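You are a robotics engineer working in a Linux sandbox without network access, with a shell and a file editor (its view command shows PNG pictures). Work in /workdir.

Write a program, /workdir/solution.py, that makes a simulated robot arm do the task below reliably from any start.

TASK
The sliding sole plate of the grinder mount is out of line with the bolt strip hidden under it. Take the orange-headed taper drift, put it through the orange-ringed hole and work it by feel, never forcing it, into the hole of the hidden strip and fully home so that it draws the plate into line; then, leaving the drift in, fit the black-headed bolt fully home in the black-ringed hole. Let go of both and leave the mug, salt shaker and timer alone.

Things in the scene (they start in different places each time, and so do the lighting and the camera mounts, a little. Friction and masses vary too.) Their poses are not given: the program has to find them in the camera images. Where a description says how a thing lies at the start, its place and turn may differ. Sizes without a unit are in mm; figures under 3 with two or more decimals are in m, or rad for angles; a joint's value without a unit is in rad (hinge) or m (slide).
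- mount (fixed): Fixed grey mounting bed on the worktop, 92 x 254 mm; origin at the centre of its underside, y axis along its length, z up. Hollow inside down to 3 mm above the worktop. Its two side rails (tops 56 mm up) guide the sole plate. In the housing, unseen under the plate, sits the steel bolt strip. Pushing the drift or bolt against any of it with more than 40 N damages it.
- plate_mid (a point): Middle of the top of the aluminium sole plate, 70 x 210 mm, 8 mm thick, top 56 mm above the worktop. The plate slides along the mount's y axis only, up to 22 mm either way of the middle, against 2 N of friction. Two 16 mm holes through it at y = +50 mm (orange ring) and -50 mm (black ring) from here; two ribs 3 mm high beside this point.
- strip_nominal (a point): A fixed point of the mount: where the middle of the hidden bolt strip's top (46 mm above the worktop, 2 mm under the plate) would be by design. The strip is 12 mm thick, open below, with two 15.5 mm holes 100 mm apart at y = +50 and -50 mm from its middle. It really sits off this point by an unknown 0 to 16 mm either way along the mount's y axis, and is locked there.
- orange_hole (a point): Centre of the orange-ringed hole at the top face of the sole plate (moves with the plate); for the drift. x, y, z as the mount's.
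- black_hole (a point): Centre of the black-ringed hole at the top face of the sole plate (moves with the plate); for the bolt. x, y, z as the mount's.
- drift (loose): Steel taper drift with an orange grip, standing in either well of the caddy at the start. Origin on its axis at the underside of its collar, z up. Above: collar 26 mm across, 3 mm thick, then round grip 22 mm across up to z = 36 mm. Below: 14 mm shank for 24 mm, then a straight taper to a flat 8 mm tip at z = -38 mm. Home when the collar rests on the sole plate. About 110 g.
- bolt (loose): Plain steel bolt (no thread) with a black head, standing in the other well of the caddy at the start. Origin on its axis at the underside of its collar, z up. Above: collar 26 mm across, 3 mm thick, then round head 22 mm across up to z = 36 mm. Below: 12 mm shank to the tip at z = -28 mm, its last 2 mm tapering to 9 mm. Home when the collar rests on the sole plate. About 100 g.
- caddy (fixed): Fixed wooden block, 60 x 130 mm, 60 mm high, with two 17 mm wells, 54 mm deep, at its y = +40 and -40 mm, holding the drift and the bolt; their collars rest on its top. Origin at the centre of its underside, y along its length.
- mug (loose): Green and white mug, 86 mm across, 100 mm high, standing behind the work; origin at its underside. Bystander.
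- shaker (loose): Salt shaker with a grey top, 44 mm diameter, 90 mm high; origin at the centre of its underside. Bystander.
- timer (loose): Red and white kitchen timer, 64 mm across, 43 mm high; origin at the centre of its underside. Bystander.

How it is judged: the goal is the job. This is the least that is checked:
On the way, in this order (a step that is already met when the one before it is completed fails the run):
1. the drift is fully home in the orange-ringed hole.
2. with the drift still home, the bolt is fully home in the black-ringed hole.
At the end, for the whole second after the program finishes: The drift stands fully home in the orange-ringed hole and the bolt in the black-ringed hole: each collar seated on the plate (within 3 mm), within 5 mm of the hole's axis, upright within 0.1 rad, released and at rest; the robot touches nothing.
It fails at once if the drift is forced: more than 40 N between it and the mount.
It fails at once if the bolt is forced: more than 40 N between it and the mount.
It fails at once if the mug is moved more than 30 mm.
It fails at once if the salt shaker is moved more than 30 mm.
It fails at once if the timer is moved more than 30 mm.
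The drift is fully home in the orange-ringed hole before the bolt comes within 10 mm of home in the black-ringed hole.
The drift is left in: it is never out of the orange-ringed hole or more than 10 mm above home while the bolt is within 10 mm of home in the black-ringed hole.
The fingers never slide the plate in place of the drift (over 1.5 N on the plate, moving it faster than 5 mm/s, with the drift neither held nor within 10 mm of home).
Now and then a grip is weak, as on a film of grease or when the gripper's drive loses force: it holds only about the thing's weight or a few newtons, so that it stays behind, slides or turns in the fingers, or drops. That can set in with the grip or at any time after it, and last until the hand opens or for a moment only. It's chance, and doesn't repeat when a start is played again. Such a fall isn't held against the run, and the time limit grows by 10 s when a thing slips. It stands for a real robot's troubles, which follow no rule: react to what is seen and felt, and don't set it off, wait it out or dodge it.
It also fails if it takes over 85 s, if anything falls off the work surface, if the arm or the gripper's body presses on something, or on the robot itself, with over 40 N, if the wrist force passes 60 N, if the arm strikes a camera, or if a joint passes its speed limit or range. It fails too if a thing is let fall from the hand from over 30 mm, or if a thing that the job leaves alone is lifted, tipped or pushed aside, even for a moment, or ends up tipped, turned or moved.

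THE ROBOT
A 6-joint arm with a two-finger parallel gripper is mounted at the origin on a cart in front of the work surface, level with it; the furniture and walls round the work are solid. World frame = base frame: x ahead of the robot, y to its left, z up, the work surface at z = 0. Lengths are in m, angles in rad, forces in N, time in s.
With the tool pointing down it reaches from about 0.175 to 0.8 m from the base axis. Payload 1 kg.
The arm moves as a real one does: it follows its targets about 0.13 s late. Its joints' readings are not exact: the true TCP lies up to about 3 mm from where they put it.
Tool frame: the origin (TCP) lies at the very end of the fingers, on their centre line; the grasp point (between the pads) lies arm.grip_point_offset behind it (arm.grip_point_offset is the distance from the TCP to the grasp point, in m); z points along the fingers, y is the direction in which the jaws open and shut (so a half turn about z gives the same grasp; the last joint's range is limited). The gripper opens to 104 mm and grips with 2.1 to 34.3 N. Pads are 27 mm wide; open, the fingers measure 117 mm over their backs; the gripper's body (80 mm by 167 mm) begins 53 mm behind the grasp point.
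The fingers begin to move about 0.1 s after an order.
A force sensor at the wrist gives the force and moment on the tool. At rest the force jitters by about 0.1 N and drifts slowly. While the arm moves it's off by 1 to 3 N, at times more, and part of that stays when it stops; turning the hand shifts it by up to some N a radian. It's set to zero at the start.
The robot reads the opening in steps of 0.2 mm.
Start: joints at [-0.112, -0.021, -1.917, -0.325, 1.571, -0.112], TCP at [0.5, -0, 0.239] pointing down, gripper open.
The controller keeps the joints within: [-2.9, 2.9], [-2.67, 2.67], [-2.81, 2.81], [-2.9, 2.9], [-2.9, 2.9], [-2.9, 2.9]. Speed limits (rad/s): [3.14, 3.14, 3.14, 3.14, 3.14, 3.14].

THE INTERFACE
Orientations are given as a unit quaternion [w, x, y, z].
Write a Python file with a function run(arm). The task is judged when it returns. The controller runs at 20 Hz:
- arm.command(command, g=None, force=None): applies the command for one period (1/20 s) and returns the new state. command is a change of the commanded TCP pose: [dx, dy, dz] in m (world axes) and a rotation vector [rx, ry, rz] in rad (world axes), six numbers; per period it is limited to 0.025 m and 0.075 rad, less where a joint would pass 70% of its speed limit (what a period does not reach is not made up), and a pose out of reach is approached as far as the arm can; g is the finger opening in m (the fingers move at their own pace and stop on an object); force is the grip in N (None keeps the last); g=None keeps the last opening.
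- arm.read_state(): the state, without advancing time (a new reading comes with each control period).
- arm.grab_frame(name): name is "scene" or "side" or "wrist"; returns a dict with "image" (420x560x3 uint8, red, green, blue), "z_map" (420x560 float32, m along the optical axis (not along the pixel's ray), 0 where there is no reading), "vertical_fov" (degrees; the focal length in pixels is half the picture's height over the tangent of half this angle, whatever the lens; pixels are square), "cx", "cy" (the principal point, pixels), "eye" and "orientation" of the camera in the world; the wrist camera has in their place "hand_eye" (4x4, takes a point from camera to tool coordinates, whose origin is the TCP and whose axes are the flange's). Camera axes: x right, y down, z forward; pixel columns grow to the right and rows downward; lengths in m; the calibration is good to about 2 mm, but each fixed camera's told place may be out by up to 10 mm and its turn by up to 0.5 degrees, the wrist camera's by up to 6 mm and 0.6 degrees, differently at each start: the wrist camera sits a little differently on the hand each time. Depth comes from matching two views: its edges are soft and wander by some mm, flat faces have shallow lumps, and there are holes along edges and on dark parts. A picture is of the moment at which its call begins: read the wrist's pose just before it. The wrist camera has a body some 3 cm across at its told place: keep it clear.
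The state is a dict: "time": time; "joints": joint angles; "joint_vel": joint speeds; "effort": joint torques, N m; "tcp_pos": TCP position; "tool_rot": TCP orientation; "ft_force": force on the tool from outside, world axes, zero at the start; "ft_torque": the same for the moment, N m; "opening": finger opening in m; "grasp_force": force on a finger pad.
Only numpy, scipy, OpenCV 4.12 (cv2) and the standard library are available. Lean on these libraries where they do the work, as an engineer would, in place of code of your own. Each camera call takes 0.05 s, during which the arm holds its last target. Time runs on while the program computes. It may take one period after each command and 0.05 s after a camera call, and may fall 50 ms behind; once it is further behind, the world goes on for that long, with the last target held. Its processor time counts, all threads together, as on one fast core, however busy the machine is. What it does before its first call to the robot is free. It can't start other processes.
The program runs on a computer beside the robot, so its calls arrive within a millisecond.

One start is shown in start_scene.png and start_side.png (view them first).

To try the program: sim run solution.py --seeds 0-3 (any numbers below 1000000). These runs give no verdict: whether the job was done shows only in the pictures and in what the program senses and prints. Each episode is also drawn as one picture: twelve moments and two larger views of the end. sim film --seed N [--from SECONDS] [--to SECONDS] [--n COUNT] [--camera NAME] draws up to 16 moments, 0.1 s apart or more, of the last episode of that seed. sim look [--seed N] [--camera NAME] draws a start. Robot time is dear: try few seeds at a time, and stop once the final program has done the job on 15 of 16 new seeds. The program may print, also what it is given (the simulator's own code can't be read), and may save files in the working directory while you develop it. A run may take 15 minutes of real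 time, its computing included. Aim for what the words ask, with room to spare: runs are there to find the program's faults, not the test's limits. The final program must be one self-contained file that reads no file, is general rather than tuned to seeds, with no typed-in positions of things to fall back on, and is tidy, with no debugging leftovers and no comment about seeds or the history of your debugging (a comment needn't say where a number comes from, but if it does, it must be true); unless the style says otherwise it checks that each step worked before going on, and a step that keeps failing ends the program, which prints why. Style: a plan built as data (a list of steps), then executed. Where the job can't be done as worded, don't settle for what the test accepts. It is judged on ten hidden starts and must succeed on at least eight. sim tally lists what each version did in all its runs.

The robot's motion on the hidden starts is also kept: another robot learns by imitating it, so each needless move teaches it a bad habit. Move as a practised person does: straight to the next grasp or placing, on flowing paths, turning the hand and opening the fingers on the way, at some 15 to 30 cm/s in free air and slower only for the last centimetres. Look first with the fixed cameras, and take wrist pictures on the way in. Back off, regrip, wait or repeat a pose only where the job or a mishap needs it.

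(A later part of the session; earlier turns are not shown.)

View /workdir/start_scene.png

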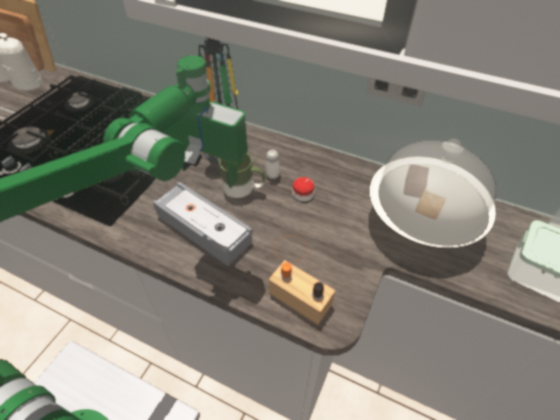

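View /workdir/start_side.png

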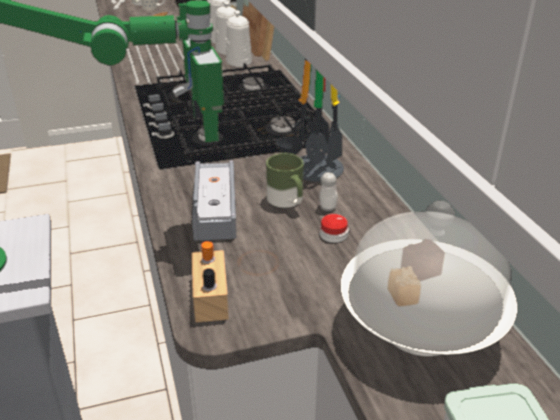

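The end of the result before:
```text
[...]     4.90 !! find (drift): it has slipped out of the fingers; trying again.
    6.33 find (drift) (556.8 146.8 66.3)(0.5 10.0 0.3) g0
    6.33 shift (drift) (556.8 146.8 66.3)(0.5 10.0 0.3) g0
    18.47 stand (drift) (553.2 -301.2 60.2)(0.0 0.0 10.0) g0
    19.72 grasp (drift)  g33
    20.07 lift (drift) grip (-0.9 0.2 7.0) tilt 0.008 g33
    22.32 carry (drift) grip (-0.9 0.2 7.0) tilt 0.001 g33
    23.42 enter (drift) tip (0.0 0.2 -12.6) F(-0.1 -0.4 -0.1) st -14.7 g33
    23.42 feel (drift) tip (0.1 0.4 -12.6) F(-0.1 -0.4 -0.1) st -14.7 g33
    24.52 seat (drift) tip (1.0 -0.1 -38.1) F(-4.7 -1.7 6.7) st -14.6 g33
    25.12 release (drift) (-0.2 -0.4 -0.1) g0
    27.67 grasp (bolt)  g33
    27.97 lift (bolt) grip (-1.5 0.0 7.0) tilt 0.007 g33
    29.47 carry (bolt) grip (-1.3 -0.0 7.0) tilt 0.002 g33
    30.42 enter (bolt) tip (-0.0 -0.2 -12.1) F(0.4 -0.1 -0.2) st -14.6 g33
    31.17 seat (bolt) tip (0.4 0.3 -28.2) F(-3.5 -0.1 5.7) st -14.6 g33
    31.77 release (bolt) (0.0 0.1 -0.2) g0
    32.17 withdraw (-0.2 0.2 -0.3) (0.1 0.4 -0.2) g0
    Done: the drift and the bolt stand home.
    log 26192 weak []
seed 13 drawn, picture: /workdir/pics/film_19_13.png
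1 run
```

View /workdir/pics/film_19_13.png

View /workdir/pics/film_17_10.png

```bash
cd /workdir; cat solution.py | sed -n '/^# -* motion/,$p'
```

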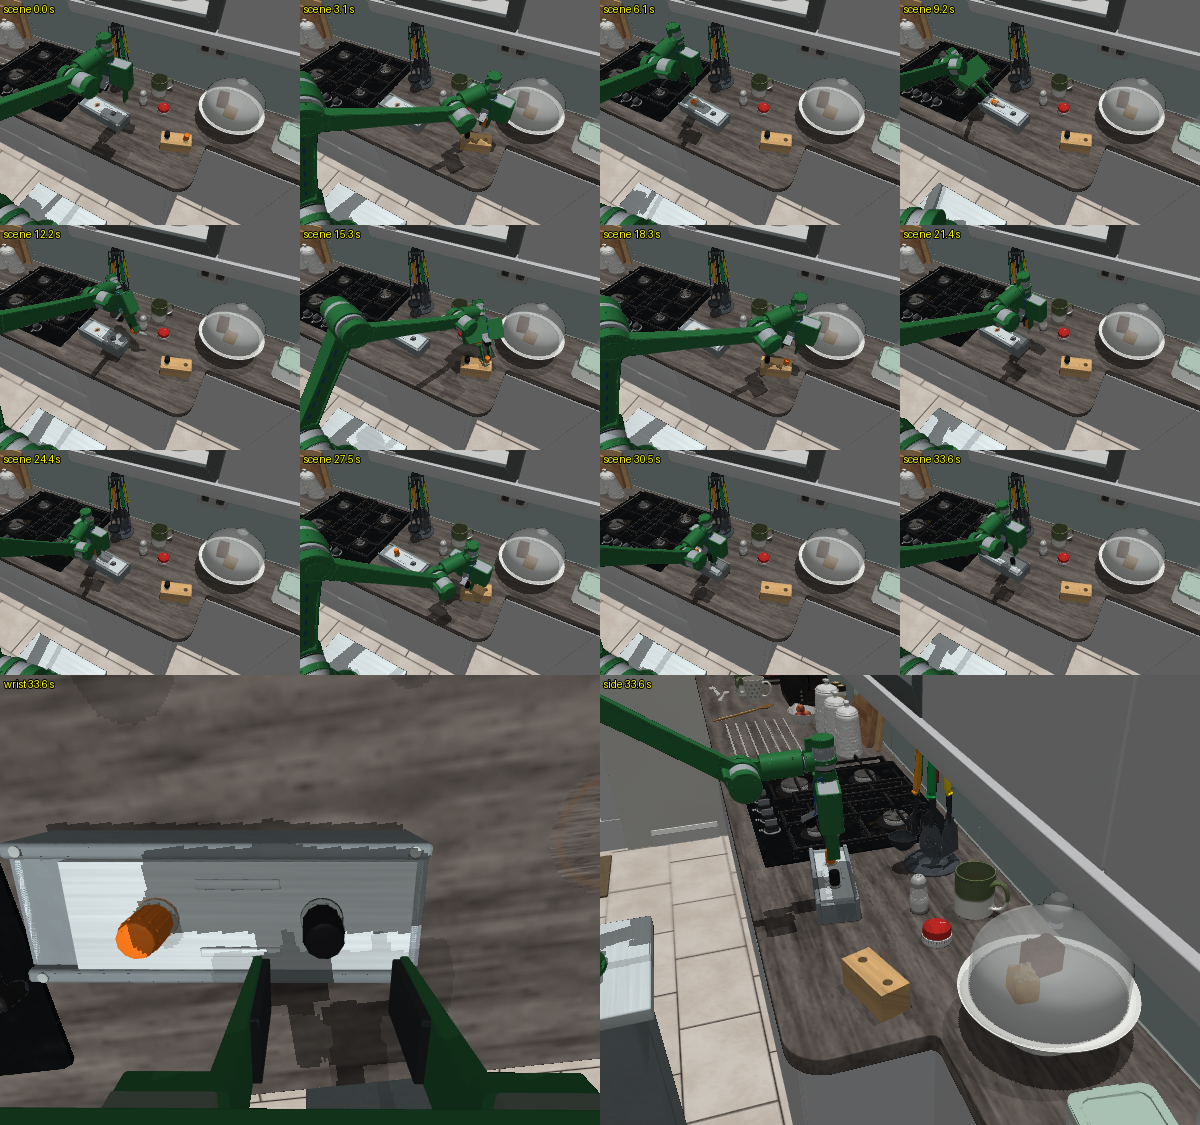

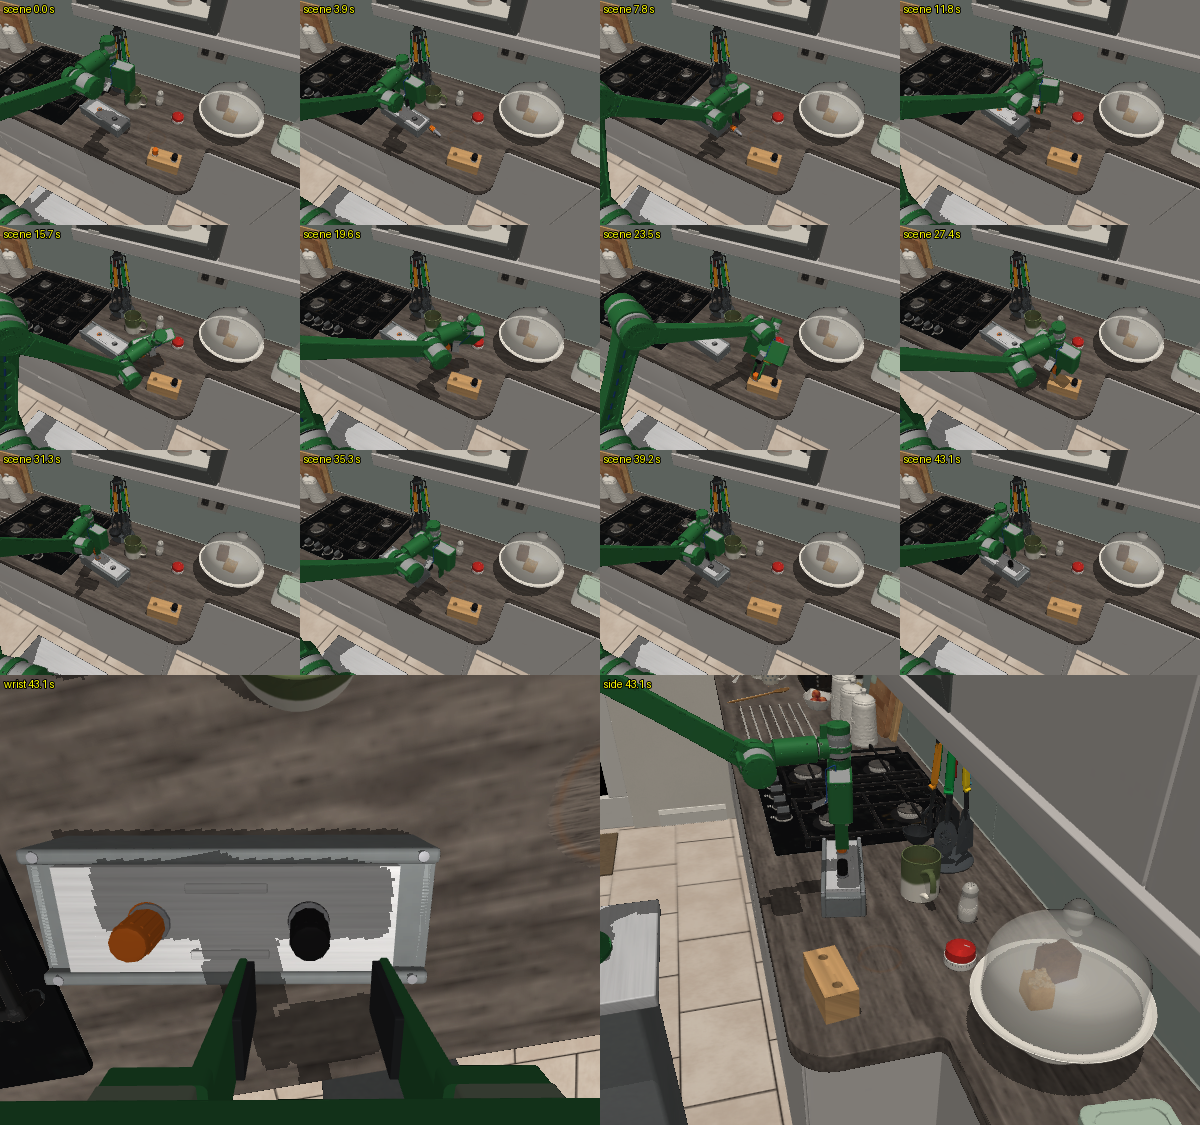

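```text
# ---------------------------------------------------------------- motion

def bend(start, corner, end):
    t = np.linspace(0, 1, 30)[:, None]
    return (1 - t) ** 2 * start + 2 * t * (1 - t) * corner + t ** 2 * end


def arch(start, end, top):
    """Path that leaves `start` upward (unless already high), crosses at height `top` and comes down on `end`."""
    top = min(top, max(start[2], end[2]) + np.linalg.norm(flat(end - start)) / 2)
    first, second = at_height(start, max(top, start[2])), at_height(end, top)
    leg = limited((second - first) / 2, 70 * MM)
    return np.vstack([bend(start, first, first + leg), bend(second - leg, second, end)])


class Robot:
    """The arm, with a commanded pose and speed that carry over from one move into the next."""

    def __init__(self, arm):
        self.arm = arm
        self.state = arm.read_state()
        self.target, self.target_rot = self.pos.copy(), self.rot
        self.velocity = np.zeros(3)
        self.force_zero = np.zeros(3)
        self.hand_eye = None
        self.holding = False

    @property
    def pos(self):
        return self.state["tcp_pos"]

    @property
    def rot(self):
        return from_quat(self.state["tool_rot"])

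    @property
    def force(self):
        return self.state["ft_force"] - self.force_zero

    def look(self, camera="wrist"):
        self.state = self.arm.read_state()
        frame = self.arm.grab_frame(camera)
        if camera == "wrist":
            self.hand_eye = self.hand_eye or calibrate_wrist(frame, self.state)
            return View(frame, self.rot * self.hand_eye[0], self.pos + self.rot.apply(self.hand_eye[1]))
        return View(frame, from_quat(frame["orientation"]), frame["eye"])

    def command(self, velocity, turn=(0, 0, 0), opening=None):
        self.velocity = np.array(velocity, float)
        self.target = self.target + self.velocity * PERIOD
        self.target_rot = Rotation.from_rotvec(turn) * self.target_rot
        self.state = self.arm.command(np.r_[self.velocity * PERIOD, turn], opening, GRIP_FORCE)

    def drive(self, velocity=(0, 0, 0), turn=(0, 0, 0), opening=None):
        """Move at this velocity for one period, and see that a held pin is still there."""
        self.command(limited(np.asarray(velocity), MAX_SPEED), turn, opening)
        if self.holding and self.state["opening"] < HEAD_DIAMETER - 6 * MM:
            self.holding = False
            raise PinLost("it has slipped out of the fingers")

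    def halt(self):
        while self.velocity.any():
            self.command(self.velocity - limited(self.velocity, 2 * ACCEL * PERIOD))

    def wait(self, seconds):
        for _ in range(round(seconds / PERIOD)):
            self.drive()

    def follow(self, path, rot=None, speed=CRUISE, end_speed=0.0, opening=None, glance=None, glance_at=0.0, proceed=None):
        """Run along a path, turning to `rot` on the way.

        `glance` is called `glance_at` before the end and returns a better end point, which is blended in.
        The move is broken off as soon as `proceed` returns false.
        """
        path = np.vstack([self.target, path])
        run_up = np.r_[0, np.cumsum(np.linalg.norm(np.diff(path, axis=0), axis=1) + 1e-9)]
        length = run_up[-1]
        place = make_interp_spline(run_up, path, k=1)
        facing = attitude(self.target_rot)
        turn = np.zeros(3) if rot is None else attitude(rot) - facing
        turn_length = max(length - glance_at / 2, 0.7 * length)
        speed = min(speed, turn_length / (1.5 * np.linalg.norm(turn / TURN_SPEED) + 1e-9))

        marks, gap = np.linspace(0, length, int(length / (3 * MM)) + 4, retstep=True)
        heading = np.gradient(place(marks), gap, axis=0)
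        curvature = np.linalg.norm(np.gradient(heading, gap, axis=0), axis=1)
        allowed = np.minimum(speed, np.sqrt(ACCEL / (curvature + 1e-9)))
        allowed[-1] = end_speed

        done, pace = 0.0, max(self.velocity @ heading[0], 0.0)
        shift, shift_from = np.zeros(3), 0.0
        force_limit = max(KNOCK_FORCE, np.linalg.norm(self.force) + 5)
        while done < length:
            if glance and length - done < glance_at:
                shift, shift_from, glance = glance() - path[-1], done, None
            ahead = marks > done
            room = np.maximum(marks[ahead] - done - pace * PERIOD / 2, 0)
            pace = min(pace + ACCEL * PERIOD, speed, np.sqrt(allowed[ahead] ** 2 + 2 * BRAKE * room).min() + 0.005)
            done += pace * PERIOD
            step = from_attitude(facing + smoothstep(done / turn_length) * turn) * self.target_rot.inv()
            point = place(min(done, length)) + shift * smoothstep((done - shift_from) / (0.7 * (length - shift_from)))
            self.drive((point - self.target) / PERIOD, step.as_rotvec(), opening)
            if proceed and not proceed():
                return
            if np.linalg.norm(self.force) > force_limit:
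                for _ in range(4):
                    self.drive((self.pos + 2 * MM * unit(self.force) - self.target) / PERIOD / 2)
                raise StepFailed("the hand has met something on its way")
            if np.linalg.norm(self.pos - self.target) > 60 * MM:
                self.wait(0.5)
                self.target, self.target_rot = self.pos.copy(), self.rot
                raise StepFailed("the arm cannot follow the path")
        self.velocity = min(pace, end_speed) * heading[-1]

    def close(self):
        openings = []
        while len(openings) < 5 or abs(openings[-3] - openings[-1]) > 0.3 * MM:
            self.drive(opening=0.0)
            openings.append(self.state["opening"])
        self.holding = abs(self.state["opening"] - HEAD_DIAMETER) < 5 * MM

    def open(self, opening):
        self.holding = False
        for _ in range(16):
            self.drive(opening=opening)
            if self.state["opening"] > min(opening - MM, 32 * MM):
                return
        raise StepFailed("the fingers do not open")

    @property
    def grip_is_firm(self):
        return self.holding and self.state["grasp_force"] > 0.5 * GRIP_FORCE


# ---------------------------------------------------------------- the steps

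class Job:
    """What is known of the scene, and the steps that act on it. Each step checks its own result."""

    def __init__(self, arm):
        self.robot = Robot(arm)
        self.mount = None                 # middle of the top, and the direction from black hole to orange
        self.hole, self.well = {}, {}     # centres, by pin
        self.pose = {}                    # origin and axis of each pin where it was last left
        self.grip = None                  # origin and axis of the held pin in the tool frame
        self.way = 1                      # which way along the mount the strip's hole is sought
        self.home = set()                 # pins seen standing home
        self.surroundings = self.obstacles = None

    # ---- geometry

    @property
    def caddy(self):
        return (self.well[DRIFT] + self.well[BOLT]) / 2, unit(self.well[DRIFT] - self.well[BOLT])

    @property
    def work_rot(self):
        """The jaws close along the plate's travel, so that dragging the plate cannot twist the drift in them."""
        across = np.cross(self.mount[1], UP)
        return hand_down(across * np.sign(across @ self.mount[0]))

    @property
    def held_pose(self):
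        origin, axis = self.robot.rot.apply(self.grip)
        return self.robot.pos + origin, axis

    def tip(self, pin):
        origin, axis = self.held_pose
        return origin - pin.length * axis

    def other(self, pin):
        return self.pose[BOLT if pin is DRIFT else DRIFT][0]

    def upright(self, rot):
        """The hand attitude nearest to `rot` that holds the pin upright."""
        return swing(rot.apply(self.grip[1]), UP) * rot

    def hand_for_tip(self, pin, tip, rot):
        return tip - rot.apply(self.grip[0] - pin.length * self.grip[1])

    def support(self, points, margin):
        """Height of the worktop, mount or caddy under each point."""
        return (PLATE_TOP * over_block(points, self.mount, MOUNT_SIZE, margin)
                + CADDY_TOP * over_block(points, self.caddy, CADDY_SIZE, margin))

    def plate_follows(self, point):
        moved = (point - self.hole[DRIFT]) @ self.mount[1] * self.mount[1]
        self.hole = {pin: centre + moved for pin, centre in self.hole.items()}

    def stands_home(self, pin):
        offset = self.pose[pin][0] - self.hole[pin]
        return abs(offset[2]) < 2 * MM and np.linalg.norm(flat(offset)) < 4.5 * MM

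    # ---- measurements with the wrist camera

    def see_pin(self, view, pin, within):
        """Update the pose of a pin that stands in a well or a hole."""
        origin, axis = self.pose[pin]
        points = view.cloud(2).reshape(-1, 3)
        height, radius = cylindrical(points, origin, axis)
        near = radius < HEAD_DIAMETER / 2 + within
        crown = near & (abs(height - HEAD_TOP) < 5 * MM)
        if crown.sum() < 30:
            raise PinLost(f"the {pin.name} is not where it should be")
        start = np.median(points[crown], axis=0) - HEAD_TOP * axis
        origin, axis, share = fit_pin(pin, points[near & (height > 7 * MM) & (height < HEAD_TOP + 5 * MM)], start, axis)
        if share < 0.55:
            raise PinLost(f"the {pin.name} does not stand as it should")
        self.pose[pin] = origin, axis

    def see_grip(self, view, pin):
        """Update the pose of the held pin; gives how far its tip has moved in the hand."""
        robot, (origin, axis) = self.robot, self.grip
        points = view.cloud(2).reshape(-1, 3)
        points = robot.rot.inv().apply(points[points[:, 2] > CADDY_TOP + 5 * MM] - robot.pos)
        height, radius = cylindrical(points, origin, axis)
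        points = points[(abs(points[:, 1]) < 8 * MM) & (points[:, 2] > -45 * MM) & (radius < 30 * MM)
                        & (height > -pin.length - 10 * MM)]
        if len(points) < 60:
            raise PinLost("it is not between the fingers")
        turns = Rotation.from_rotvec(np.outer([0, -0.3, 0.3], JAW)).as_matrix()
        guesses = [(turn @ (origin - slid * axis), turn @ axis) for turn in turns for slid in np.arange(-6, 7) * 4 * MM]
        origin, axis, share = fit_pin(pin, points, *rank_poses(pin, points, guesses)[0], pivots=JAW)
        if share < 0.5:
            raise StepFailed("the wrist camera cannot make out how it sits in the fingers")
        before, self.grip = self.tip(pin), (origin, axis)
        return np.linalg.norm(self.tip(pin) - before)

    def see_hole(self, view, pin):
        """Update the centre of this pin's hole from its ring."""
        offset = view.cloud(4).reshape(-1, 3) - self.hole[pin]
        plate = offset[(np.hypot(offset[:, 0], offset[:, 1]) < 35 * MM) & (abs(offset[:, 2]) < 6 * MM)]
        ring = find_ring(view, self.hole[pin] + np.median(plate[:, 2]) * UP, 20 * MM) if len(plate) else None
        if ring is None or ring[1] != (pin is DRIFT):
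            raise StepFailed("its ringed hole is not to be seen")
        self.hole[pin] = ring[0]

    # ---- handling

    def take(self, pin):
        self.robot.drive()
        self.robot.close()
        origin, axis = self.pose[pin]
        self.grip = self.robot.rot.inv().apply([origin - self.robot.pos, axis]) * [1, 0, 1]
        if not self.robot.holding:
            raise PinLost("the fingers have missed its head")
        if not self.robot.grip_is_firm:
            raise GripSlipped("the grip is weak")

    def check_hold(self):
        if not self.robot.grip_is_firm:
            raise GripSlipped("the grip has gone weak")
        if self.held_pose[1][2] < np.cos(MAX_LEAN):
            raise GripSlipped("it has turned in the fingers")
        if np.linalg.norm(self.robot.force) > MAX_FORCE:
            raise StepFailed("it resists too much")

    def lower_into(self, pin, hole, last_speed=0.025):
        """Lower the tip into a hole, until it touches something or is past the depth of the strip's top."""
        robot, readings = self.robot, []
        if self.see_grip(robot.look(), pin) > 3 * MM or self.held_pose[1][2] < np.cos(MAX_LEAN / 2):
            rot = self.upright(robot.target_rot)
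            robot.follow([self.hand_for_tip(pin, hole + 0.7 * HOVER * UP, rot)], rot)
        for _ in range(round(4 / PERIOD)):
            offset = self.tip(pin) - hole
            in_air = offset[2] > 3 * MM
            if not readings or (in_air and robot.force[2] < TOUCH_FORCE):
                readings.append(robot.state["ft_force"])
                robot.force_zero = np.median(readings[-7:], axis=0)
            if robot.force[2] > TOUCH_FORCE * (2 if in_air else 1) or offset[2] < -STRIP_DEPTH - 2 * MM:
                break
            speed = np.clip(4 * (offset[2] + STRIP_DEPTH), last_speed, 0.04)
            if 0 < offset[2] < 8 * MM and np.linalg.norm(flat(offset)) > 2 * MM:
                speed = 0.005
            robot.drive(-speed * UP - (STEER * limited(flat(offset), 5 * MM) if len(readings) > 1 else 0))
        if self.tip(pin)[2] > hole[2] - 5 * MM:
            self.see_grip(robot.look(), pin)
        if self.tip(pin)[2] > hole[2] - 5 * MM:
            robot.follow([robot.target + HOVER * UP])
            raise StepFailed("the tip does not enter the hole")

    def press_home(self, pin, hole):
        """Press the pin down, yielding sideways, until its collar bears."""
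        robot, heights, since_look = self.robot, [], 8
        outward = unit(flat(hole))
        while len(heights) < 30 or heights[-30] - heights[-1] > 0.5 * MM:
            bears = robot.force[2] > SEAT_FORCE / 2 or self.held_pose[0][2] < hole[2] - 2 * MM
            since_look += 1
            if bears and since_look > 8:
                self.see_grip(robot.look(), pin)
                since_look = 0
            heights.append(self.held_pose[0][2] - hole[2])
            if bears and heights[-1] < 1.5 * MM:
                return
            self.check_hold()
            load, side = robot.force[2], flat(robot.force)
            free_speed = np.clip(0.004 + 3 * heights[-1], 0.008, 0.035)
            speed = max(free_speed * (1 - (max(load, 0) / 7.5) ** 2), min(free_speed, 0.8 * MM * (SEAT_FORCE - load)))
            side = side - limited(side, 0.6)
            # The arm is stiffer outward than sideways, so it yields more slowly that way.
            robot.drive(YIELD * (side - 0.6 * (side @ outward) * outward) - speed * UP)
        raise StepFailed(f"it stops {heights[-1] / MM:.0f} mm short of home")

    def let_go(self, opening=OPEN):
        """Open the fingers and draw back clear of the head."""
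        robot = self.robot
        robot.open(opening)
        back = -robot.target_rot.apply(UP)
        if robot.target[2] < CLEAR_HEIGHT:
            robot.follow([robot.target + back * min((CLEAR_HEIGHT - robot.target[2]) / back[2], 60 * MM)], end_speed=0.15)

    # ---- the job

    def survey(self, _):
        """Find the mount and the pins with the fixed cameras, and the rings with the wrist camera."""
< truncated lines 316-342 >
... head, along its axis."""
        robot, (origin, axis) = self.robot, self.pose[pin]

        def glance():
            self.see_pin(robot.look(), pin, within=25 * MM)
            if np.array_equal(origin, self.well[pin]):
                self.well[pin] = self.pose[pin][0]
                if pin is DRIFT:    # the fixed camera's error is the same for both
                    self.well[BOLT] = self.well[BOLT] + self.well[DRIFT] - origin
                    self.pose[BOLT] = self.well[BOLT], UP
            return self.pose[pin][0] + GRIP_HEIGHT * axis

        above = origin + (HEAD_TOP + 8 * MM) * axis
        robot.follow([*arch(robot.target, above, above[2] + 30 * MM), origin + GRIP_HEIGHT * axis],
                     swing(UP, axis) * self.work_rot, opening=OPEN, glance=glance, glance_at=100 * MM)
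        self.take(pin)

    def lift(self, pin):
        """Draw the pin straight out and see that it comes along; if it lags, set it back."""
        robot, (origin, axis) = self.robot, self.pose[pin]
        rise = max(CADDY_TOP + 4 * MM - self.tip(pin)[2], 10 * MM)
        robot.follow([robot.target + axis * rise / axis[2]], end_speed=0.15, proceed=lambda: robot.grip_is_firm)
        if not robot.grip_is_firm or self.see_grip(robot.look(), pin) > 6 * MM:
            robot.halt()
            self.see_grip(robot.look(), pin)
            robot.follow([origin - robot.rot.apply(self.grip[0])], speed=0.08, proceed=lambda: robot.force[2] < FEEL_FORCE)
            raise GripSlipped("the grip does not hold")

    def carry(self, pin):
        """Bring the tip over the hole, measuring the hole and the grip again on the way in."""
        robot, rot = self.robot, self.upright(self.work_rot)

        def hover():
            return self.hand_for_tip(pin, self.hole[pin] + HOVER * UP, rot)

        def glance():
            view = robot.look()
            self.see_grip(view, pin)
            self.see_hole(view, pin)
            return hover()

        berth = np.linalg.norm(flat(np.linspace(robot.target, hover(), 60) - self.other(pin)), axis=1).min()
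        top = hover()[2] + (48 if berth < 35 * MM else 25) * MM
        robot.follow(arch(robot.target, hover(), top), rot, end_speed=0.03, glance=glance, glance_at=40 * MM)

    def enter(self, pin):
        self.lower_into(pin, self.hole[pin], last_speed=0.012 if pin is DRIFT else 0.025)

    def feel(self, pin):
        """Slide the tip along the strip under light pressure, taking the plate along, until it sinks in."""
        robot, (middle, along), hole = self.robot, self.mount, self.hole[pin]
        across, outward = np.cross(along, UP), unit(flat(hole))
        sunk = hole[2] - STRIP_DEPTH - 1.7 * MM
        # Under a load from below the arm gives outward as well as upward.
        give = UP + 0.7 * outward
        if robot.force[2] > TOUCH_FORCE:
            robot.drive(-0.015 * outward)
        for _ in range(2):
            start = self.tip(pin)
            for _ in range(round(7 / PERIOD)):
                self.check_hold()
                if self.tip(pin)[2] < sunk and (self.see_grip(robot.look(), pin) < MM or self.tip(pin)[2] < sunk):
                    return
                tip, force, forward = self.tip(pin), robot.force, self.way * along
                self.plate_follows(tip)
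                if (tip - middle - HOLE_PITCH / 2 * along) @ forward > STRIP_RANGE + 6 * MM:
                    break
                if -force @ forward > CATCH_FORCE:
                    return
                taking_up_slack = (tip - start) @ forward < 0.5 * MM and -force @ forward < TOUCH_FORCE
                slide = FEEL_SPEED * np.clip(2 * force[2] / FEEL_FORCE - 0.5, 0.1, 1) * (2 if taking_up_slack else 1)
                sideways = (YIELD * force + STEER * (hole - tip)) @ across / 2
                robot.drive(slide * forward + sideways * across + 1.2 * MM * (force[2] - FEEL_FORCE) * give)
            self.way = -self.way
        raise StepFailed("the tip finds no hole in the strip")

    def seat(self, pin):
        self.press_home(pin, self.hole[pin])
        if pin is DRIFT:
            self.plate_follows(self.tip(pin))

    def release(self, pin):
        self.pose[pin] = self.held_pose[0], UP
        self.let_go()
        self.see_pin(self.robot.look(), pin, within=4 * MM)
        if not self.stands_home(pin):
            raise PinLost("it does not stand home in its hole")
        self.home.add(pin)

    def withdraw(self, _):
        self.robot.follow([self.robot.target + 25 * MM * UP])
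        view = self.robot.look()
        for pin in PINS:
            self.see_pin(view, pin, within=4 * MM)
            if not self.stands_home(pin):
                raise StepFailed(f"the {pin.name} no longer stands home")

    # ---- after a mishap

    def regrip(self, pin):
        """Take a fresh grip on a pin whose tip is in a hole: set it upright, ease off, open a little and close."""
        robot = self.robot
        self.see_grip(robot.look(), pin)
        if self.held_pose[1][2] < np.cos(MAX_LEAN / 4):
            rot = self.upright(robot.target_rot)
            robot.follow([self.hand_for_tip(pin, self.tip(pin) - MM * UP, rot)], rot, speed=0.04)
        for _ in range(20):
            if np.linalg.norm(flat(robot.force)) < 1.5:
                break
            robot.drive(limited(YIELD / 2 * flat(robot.force), 0.01))
        self.see_grip(robot.look(), pin)
        robot.open(HEAD_DIAMETER + 8 * MM)
        robot.wait(0.1)
        self.see_grip(robot.look(), pin)
        origin, axis = self.pose[pin] = self.held_pose
        robot.follow([origin + GRIP_HEIGHT * axis], swing(UP, axis) * self.work_rot, speed=0.08)
        self.take(pin)
        self.see_grip(robot.look(), pin)

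    def spot(self, pin):
        """Look for the pin in any attitude; note its pose and what stands round it."""
        robot = self.robot
        view = robot.look()
        cloud = view.cloud()
        raised = (cloud[..., 2] > 7 * MM) & (cloud[..., 2] < robot.pos[2] + 10 * MM) & view.smooth()
        raised[raised] = hand_gap(cloud[raised], robot.pos, robot.rot, robot.state["opening"]) > 3 * MM
        pose = find_pin(pin, view, cloud, raised & (cloud[..., 2] > self.support(cloud, 5 * MM) + 6 * MM))
        if pose:
            self.pose[pin] = (pose[0], UP) if pose[1][2] > np.cos(MAX_LEAN / 2) else pose
            points = cloud[raised][::5]
            other_head = self.other(pin) + HEAD_TOP * UP, AHEAD
            self.obstacles = np.vstack([points[pin.distance(points, *pose) > 6 * MM], self.surroundings,
                                        block_top(self.mount, MOUNT_SIZE), block_top(self.caddy, CADDY_SIZE),
                                        block_top(other_head, (0, HEAD_DIAMETER, HEAD_DIAMETER))])
        return pose

    def find(self, pin):
        """Look for the pin from close by, then from higher up, and see that it has come to rest."""
        robot = self.robot
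        if robot.holding:
            robot.force_zero = robot.state["ft_force"]
            robot.follow([robot.target - max(self.tip(pin)[2] - self.support(self.tip(pin), 0), 0) * UP],
                         speed=0.04, proceed=lambda: robot.force[2] < FEEL_FORCE)
        self.let_go()
        robot.halt()
        start = at_height(robot.target, SEARCH_HEIGHT)
        for place in [None, *(start + SEARCH_OFFSETS)]:
            if place is not None:
                robot.follow(bend(robot.target, start, place) if robot.target[2] < start[2] - MM else [place], self.work_rot)
            pose = self.spot(pin)
            if pose and pose[1] is UP:
                if self.stands_home(pin):
                    self.home.add(pin)
                return
            for _ in range(15 if place is not None else 0):
                if not pose:
                    break
                robot.wait(0.1)
                earlier, pose = pose, self.spot(pin)
                if pose and np.linalg.norm(pose[0] - earlier[0]) < 2 * MM:
                    return
        raise StepFailed("it is nowhere to be seen")

    def room(self, pos, rot):
        """Gap between the hand in this pose and what stands higher than its fingertips."""
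        points = self.obstacles[(self.obstacles[:, 2] > pos[2] + 3 * MM) & (np.linalg.norm(self.obstacles - pos, axis=1) < 0.3)]
        return np.partition(hand_gap(points, pos, rot, NARROW), 3)[3] if len(points) > 3 else np.inf

    def pick_lying(self, pin, pos, rot):
        robot, back = self.robot, -rot.apply(UP)
        robot.follow([pos + 50 * MM * back + 60 * MM * UP], rot, opening=NARROW)
        expected = self.pose[pin][0]
        if not self.spot(pin) or np.linalg.norm(self.pose[pin][0] - expected) > 10 * MM:
            raise PinLost("it has rolled on")
        pos = pos + self.pose[pin][0] - expected
        robot.follow(bend(robot.target, pos + 50 * MM * back, pos), speed=0.12)
        self.take(pin)
        robot.follow([at_height(robot.target, CLEAR_HEIGHT + 20 * MM)])

    def shift(self, pin):
        """If the pin lies where the slanted hand cannot get at it, take it from above and lay it in the open."""
        robot, (origin, axis) = self.robot, self.pose[pin]
        if axis[2] >= STANDING:
            return
        pos, rot = slanted_grasp(origin, axis)
        if axis[2] > -0.2 and reachable(pos, rot) and self.room(pos, rot) > 8 * MM:
            return
        side = -1 if reachable(origin, hand_down(-axis)) else 1
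        grasps = [(origin + reach * axis - 8 * MM * UP, hand_down(side * axis)) for reach in (18 * MM, 26 * MM)]
        pos, rot = max(grasps, key=lambda grasp: min(self.room(*grasp), 4 * MM))
        if self.room(pos, rot) <= 0:
            raise StepFailed("it lies too close to something for the fingers to get round it")
        place, heading = self.open_place(origin, side)
        self.pick_lying(pin, pos, rot)
        rot = hand_down(side * heading)
        rot = swing(rot.apply(self.grip[1]), heading) * rot
        pos = place - rot.apply(self.grip[0])
        robot.follow([at_height(pos, robot.target[2])], rot)
        robot.follow([pos + 12 * MM * UP], end_speed=0.03)
        robot.force_zero = robot.state["ft_force"]
        robot.follow([pos - MM * UP], speed=0.03, proceed=lambda: robot.force[2] < FEEL_FORCE)
        self.let_go(NARROW)
        robot.halt()
        if not self.spot(pin):
            raise PinLost("it has not stayed where it was laid")

    def open_place(self, near, side):
        """The nearest origin and axis for a lying pin, on or behind the line of the work, with room for the slanted hand."""
        ahead = self.work_rot.apply(AHEAD)
        places = [at_height(point + beyond * ahead, 13 * MM) for point in np.linspace(self.mount[0], self.caddy[0], 12)
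                  for beyond in (0, 0.04, 0.08, 0.12)]
        for place in sorted(places, key=lambda point: np.linalg.norm(point - near)):
            if np.linalg.norm(flat(self.obstacles - place), axis=1).min() < 45 * MM:
                continue
            for yaw in (0, 0.5, -0.5, 1.0, -1.0, 1.5, -1.5):
                heading = Rotation.from_rotvec(yaw * UP).apply(-unit(flat(place)))
                poses = slanted_grasp(place, heading), (place + 18 * MM * heading - 8 * MM * UP, hand_down(side * heading))
                if all(reachable(*pose) and self.room(*pose) > gap for pose, gap in zip(poses, (15 * MM, 5 * MM))):
                    return place, heading
        raise StepFailed("there is no open place to lay it")

    def stand(self, pin):
        """Take a lying pin with the hand aslant, tip the hand over the other way and stand the pin in its well."""
        robot, well = self.robot, self.well[pin]
        if self.pose[pin][1][2] >= STANDING:
            return
        self.pick_lying(pin, *slanted_grasp(*self.pose[pin]))
        self.see_grip(robot.look(), pin)
        rots = [self.upright(Rotation.from_rotvec(yaw * UP) * hand_down(well)) for yaw in (0.4, 0, 0.8, -0.4, 1.2, -0.8)]
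        rot = max(rots, key=lambda r: min(self.room(well - r.apply(self.grip[0]), r), 25 * MM))
        hover = self.hand_for_tip(pin, well + HOVER * UP, rot)
        robot.follow([at_height(hover, TURN_HEIGHT)], rot)
        robot.follow([hover], end_speed=0.03)
        self.lower_into(pin, well)
        self.press_home(pin, well)
        self.pose[pin] = self.held_pose[0], UP
        self.let_go(NARROW)
        robot.halt()
        robot.follow([at_height(well, TURN_HEIGHT)], self.work_rot, opening=OPEN)


# ---------------------------------------------------------------- the plan

class Step(NamedTuple):
    action: Callable
    pin: Optional[Pin] = None
    retry_from: Optional[Callable] = None      # where to go on after a failure (default: this step)
    after_regrip: Optional[Callable] = None    # where to go on after a fresh grip

    def __str__(self):
        return self.action.__name__ + (f" ({self.pin.name})" if self.pin else "")


PLAN = [
    Step(Job.survey),
    Step(Job.grasp, DRIFT, after_regrip=Job.lift),
    Step(Job.lift, DRIFT, after_regrip=Job.lift),
    Step(Job.carry, DRIFT),
    Step(Job.enter, DRIFT, retry_from=Job.carry),
    Step(Job.feel, DRIFT, retry_from=Job.carry, after_regrip=Job.feel),
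    Step(Job.seat, DRIFT, retry_from=Job.carry, after_regrip=Job.feel),
    Step(Job.release, DRIFT),
    Step(Job.grasp, BOLT, after_regrip=Job.lift),
    Step(Job.lift, BOLT, after_regrip=Job.lift),
    Step(Job.carry, BOLT),
    Step(Job.enter, BOLT, retry_from=Job.carry),
    Step(Job.seat, BOLT, retry_from=Job.carry, after_regrip=Job.seat),
    Step(Job.release, BOLT),
    Step(Job.withdraw),
]
RETRIEVAL = [Job.find, Job.shift, Job.stand]
ATTEMPTS = 4


def plan_from(action, pin):
    return PLAN[[step[:2] for step in PLAN].index((action, pin)):]


def replan(steps, failure):
    """The steps that remain after the first of `steps` has failed."""
    step = steps[0]
    if isinstance(failure, GripSlipped) and step.after_regrip:
        return [Step(Job.regrip, step.pin)] + plan_from(step.after_regrip, step.pin)
    if step.pin and (isinstance(failure, (GripSlipped, PinLost)) or step.action in RETRIEVAL):
        return [Step(action, step.pin) for action in RETRIEVAL] + plan_from(Job.grasp, step.pin)
    return plan_from(step.retry_from, step.pin) if step.retry_from else steps


def run(arm):
    job, steps, failures = Job(arm), PLAN, Counter()
    while steps:
        step = steps[0]
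        try:
            if step.pin not in job.home:
                step.action(job, step.pin)
            steps = steps[1:]
        except StepFailed as failure:
            job.robot.halt()
            failures[step] += 1
            if failures[step] == ATTEMPTS:
                print(f"Stopped: {step} has failed {ATTEMPTS} times: {failure}.")
                return
            print(f"{step}: {failure}; trying again.")
            steps = replan(steps, failure)
    print("Done: the drift and the bolt stand home.")
```

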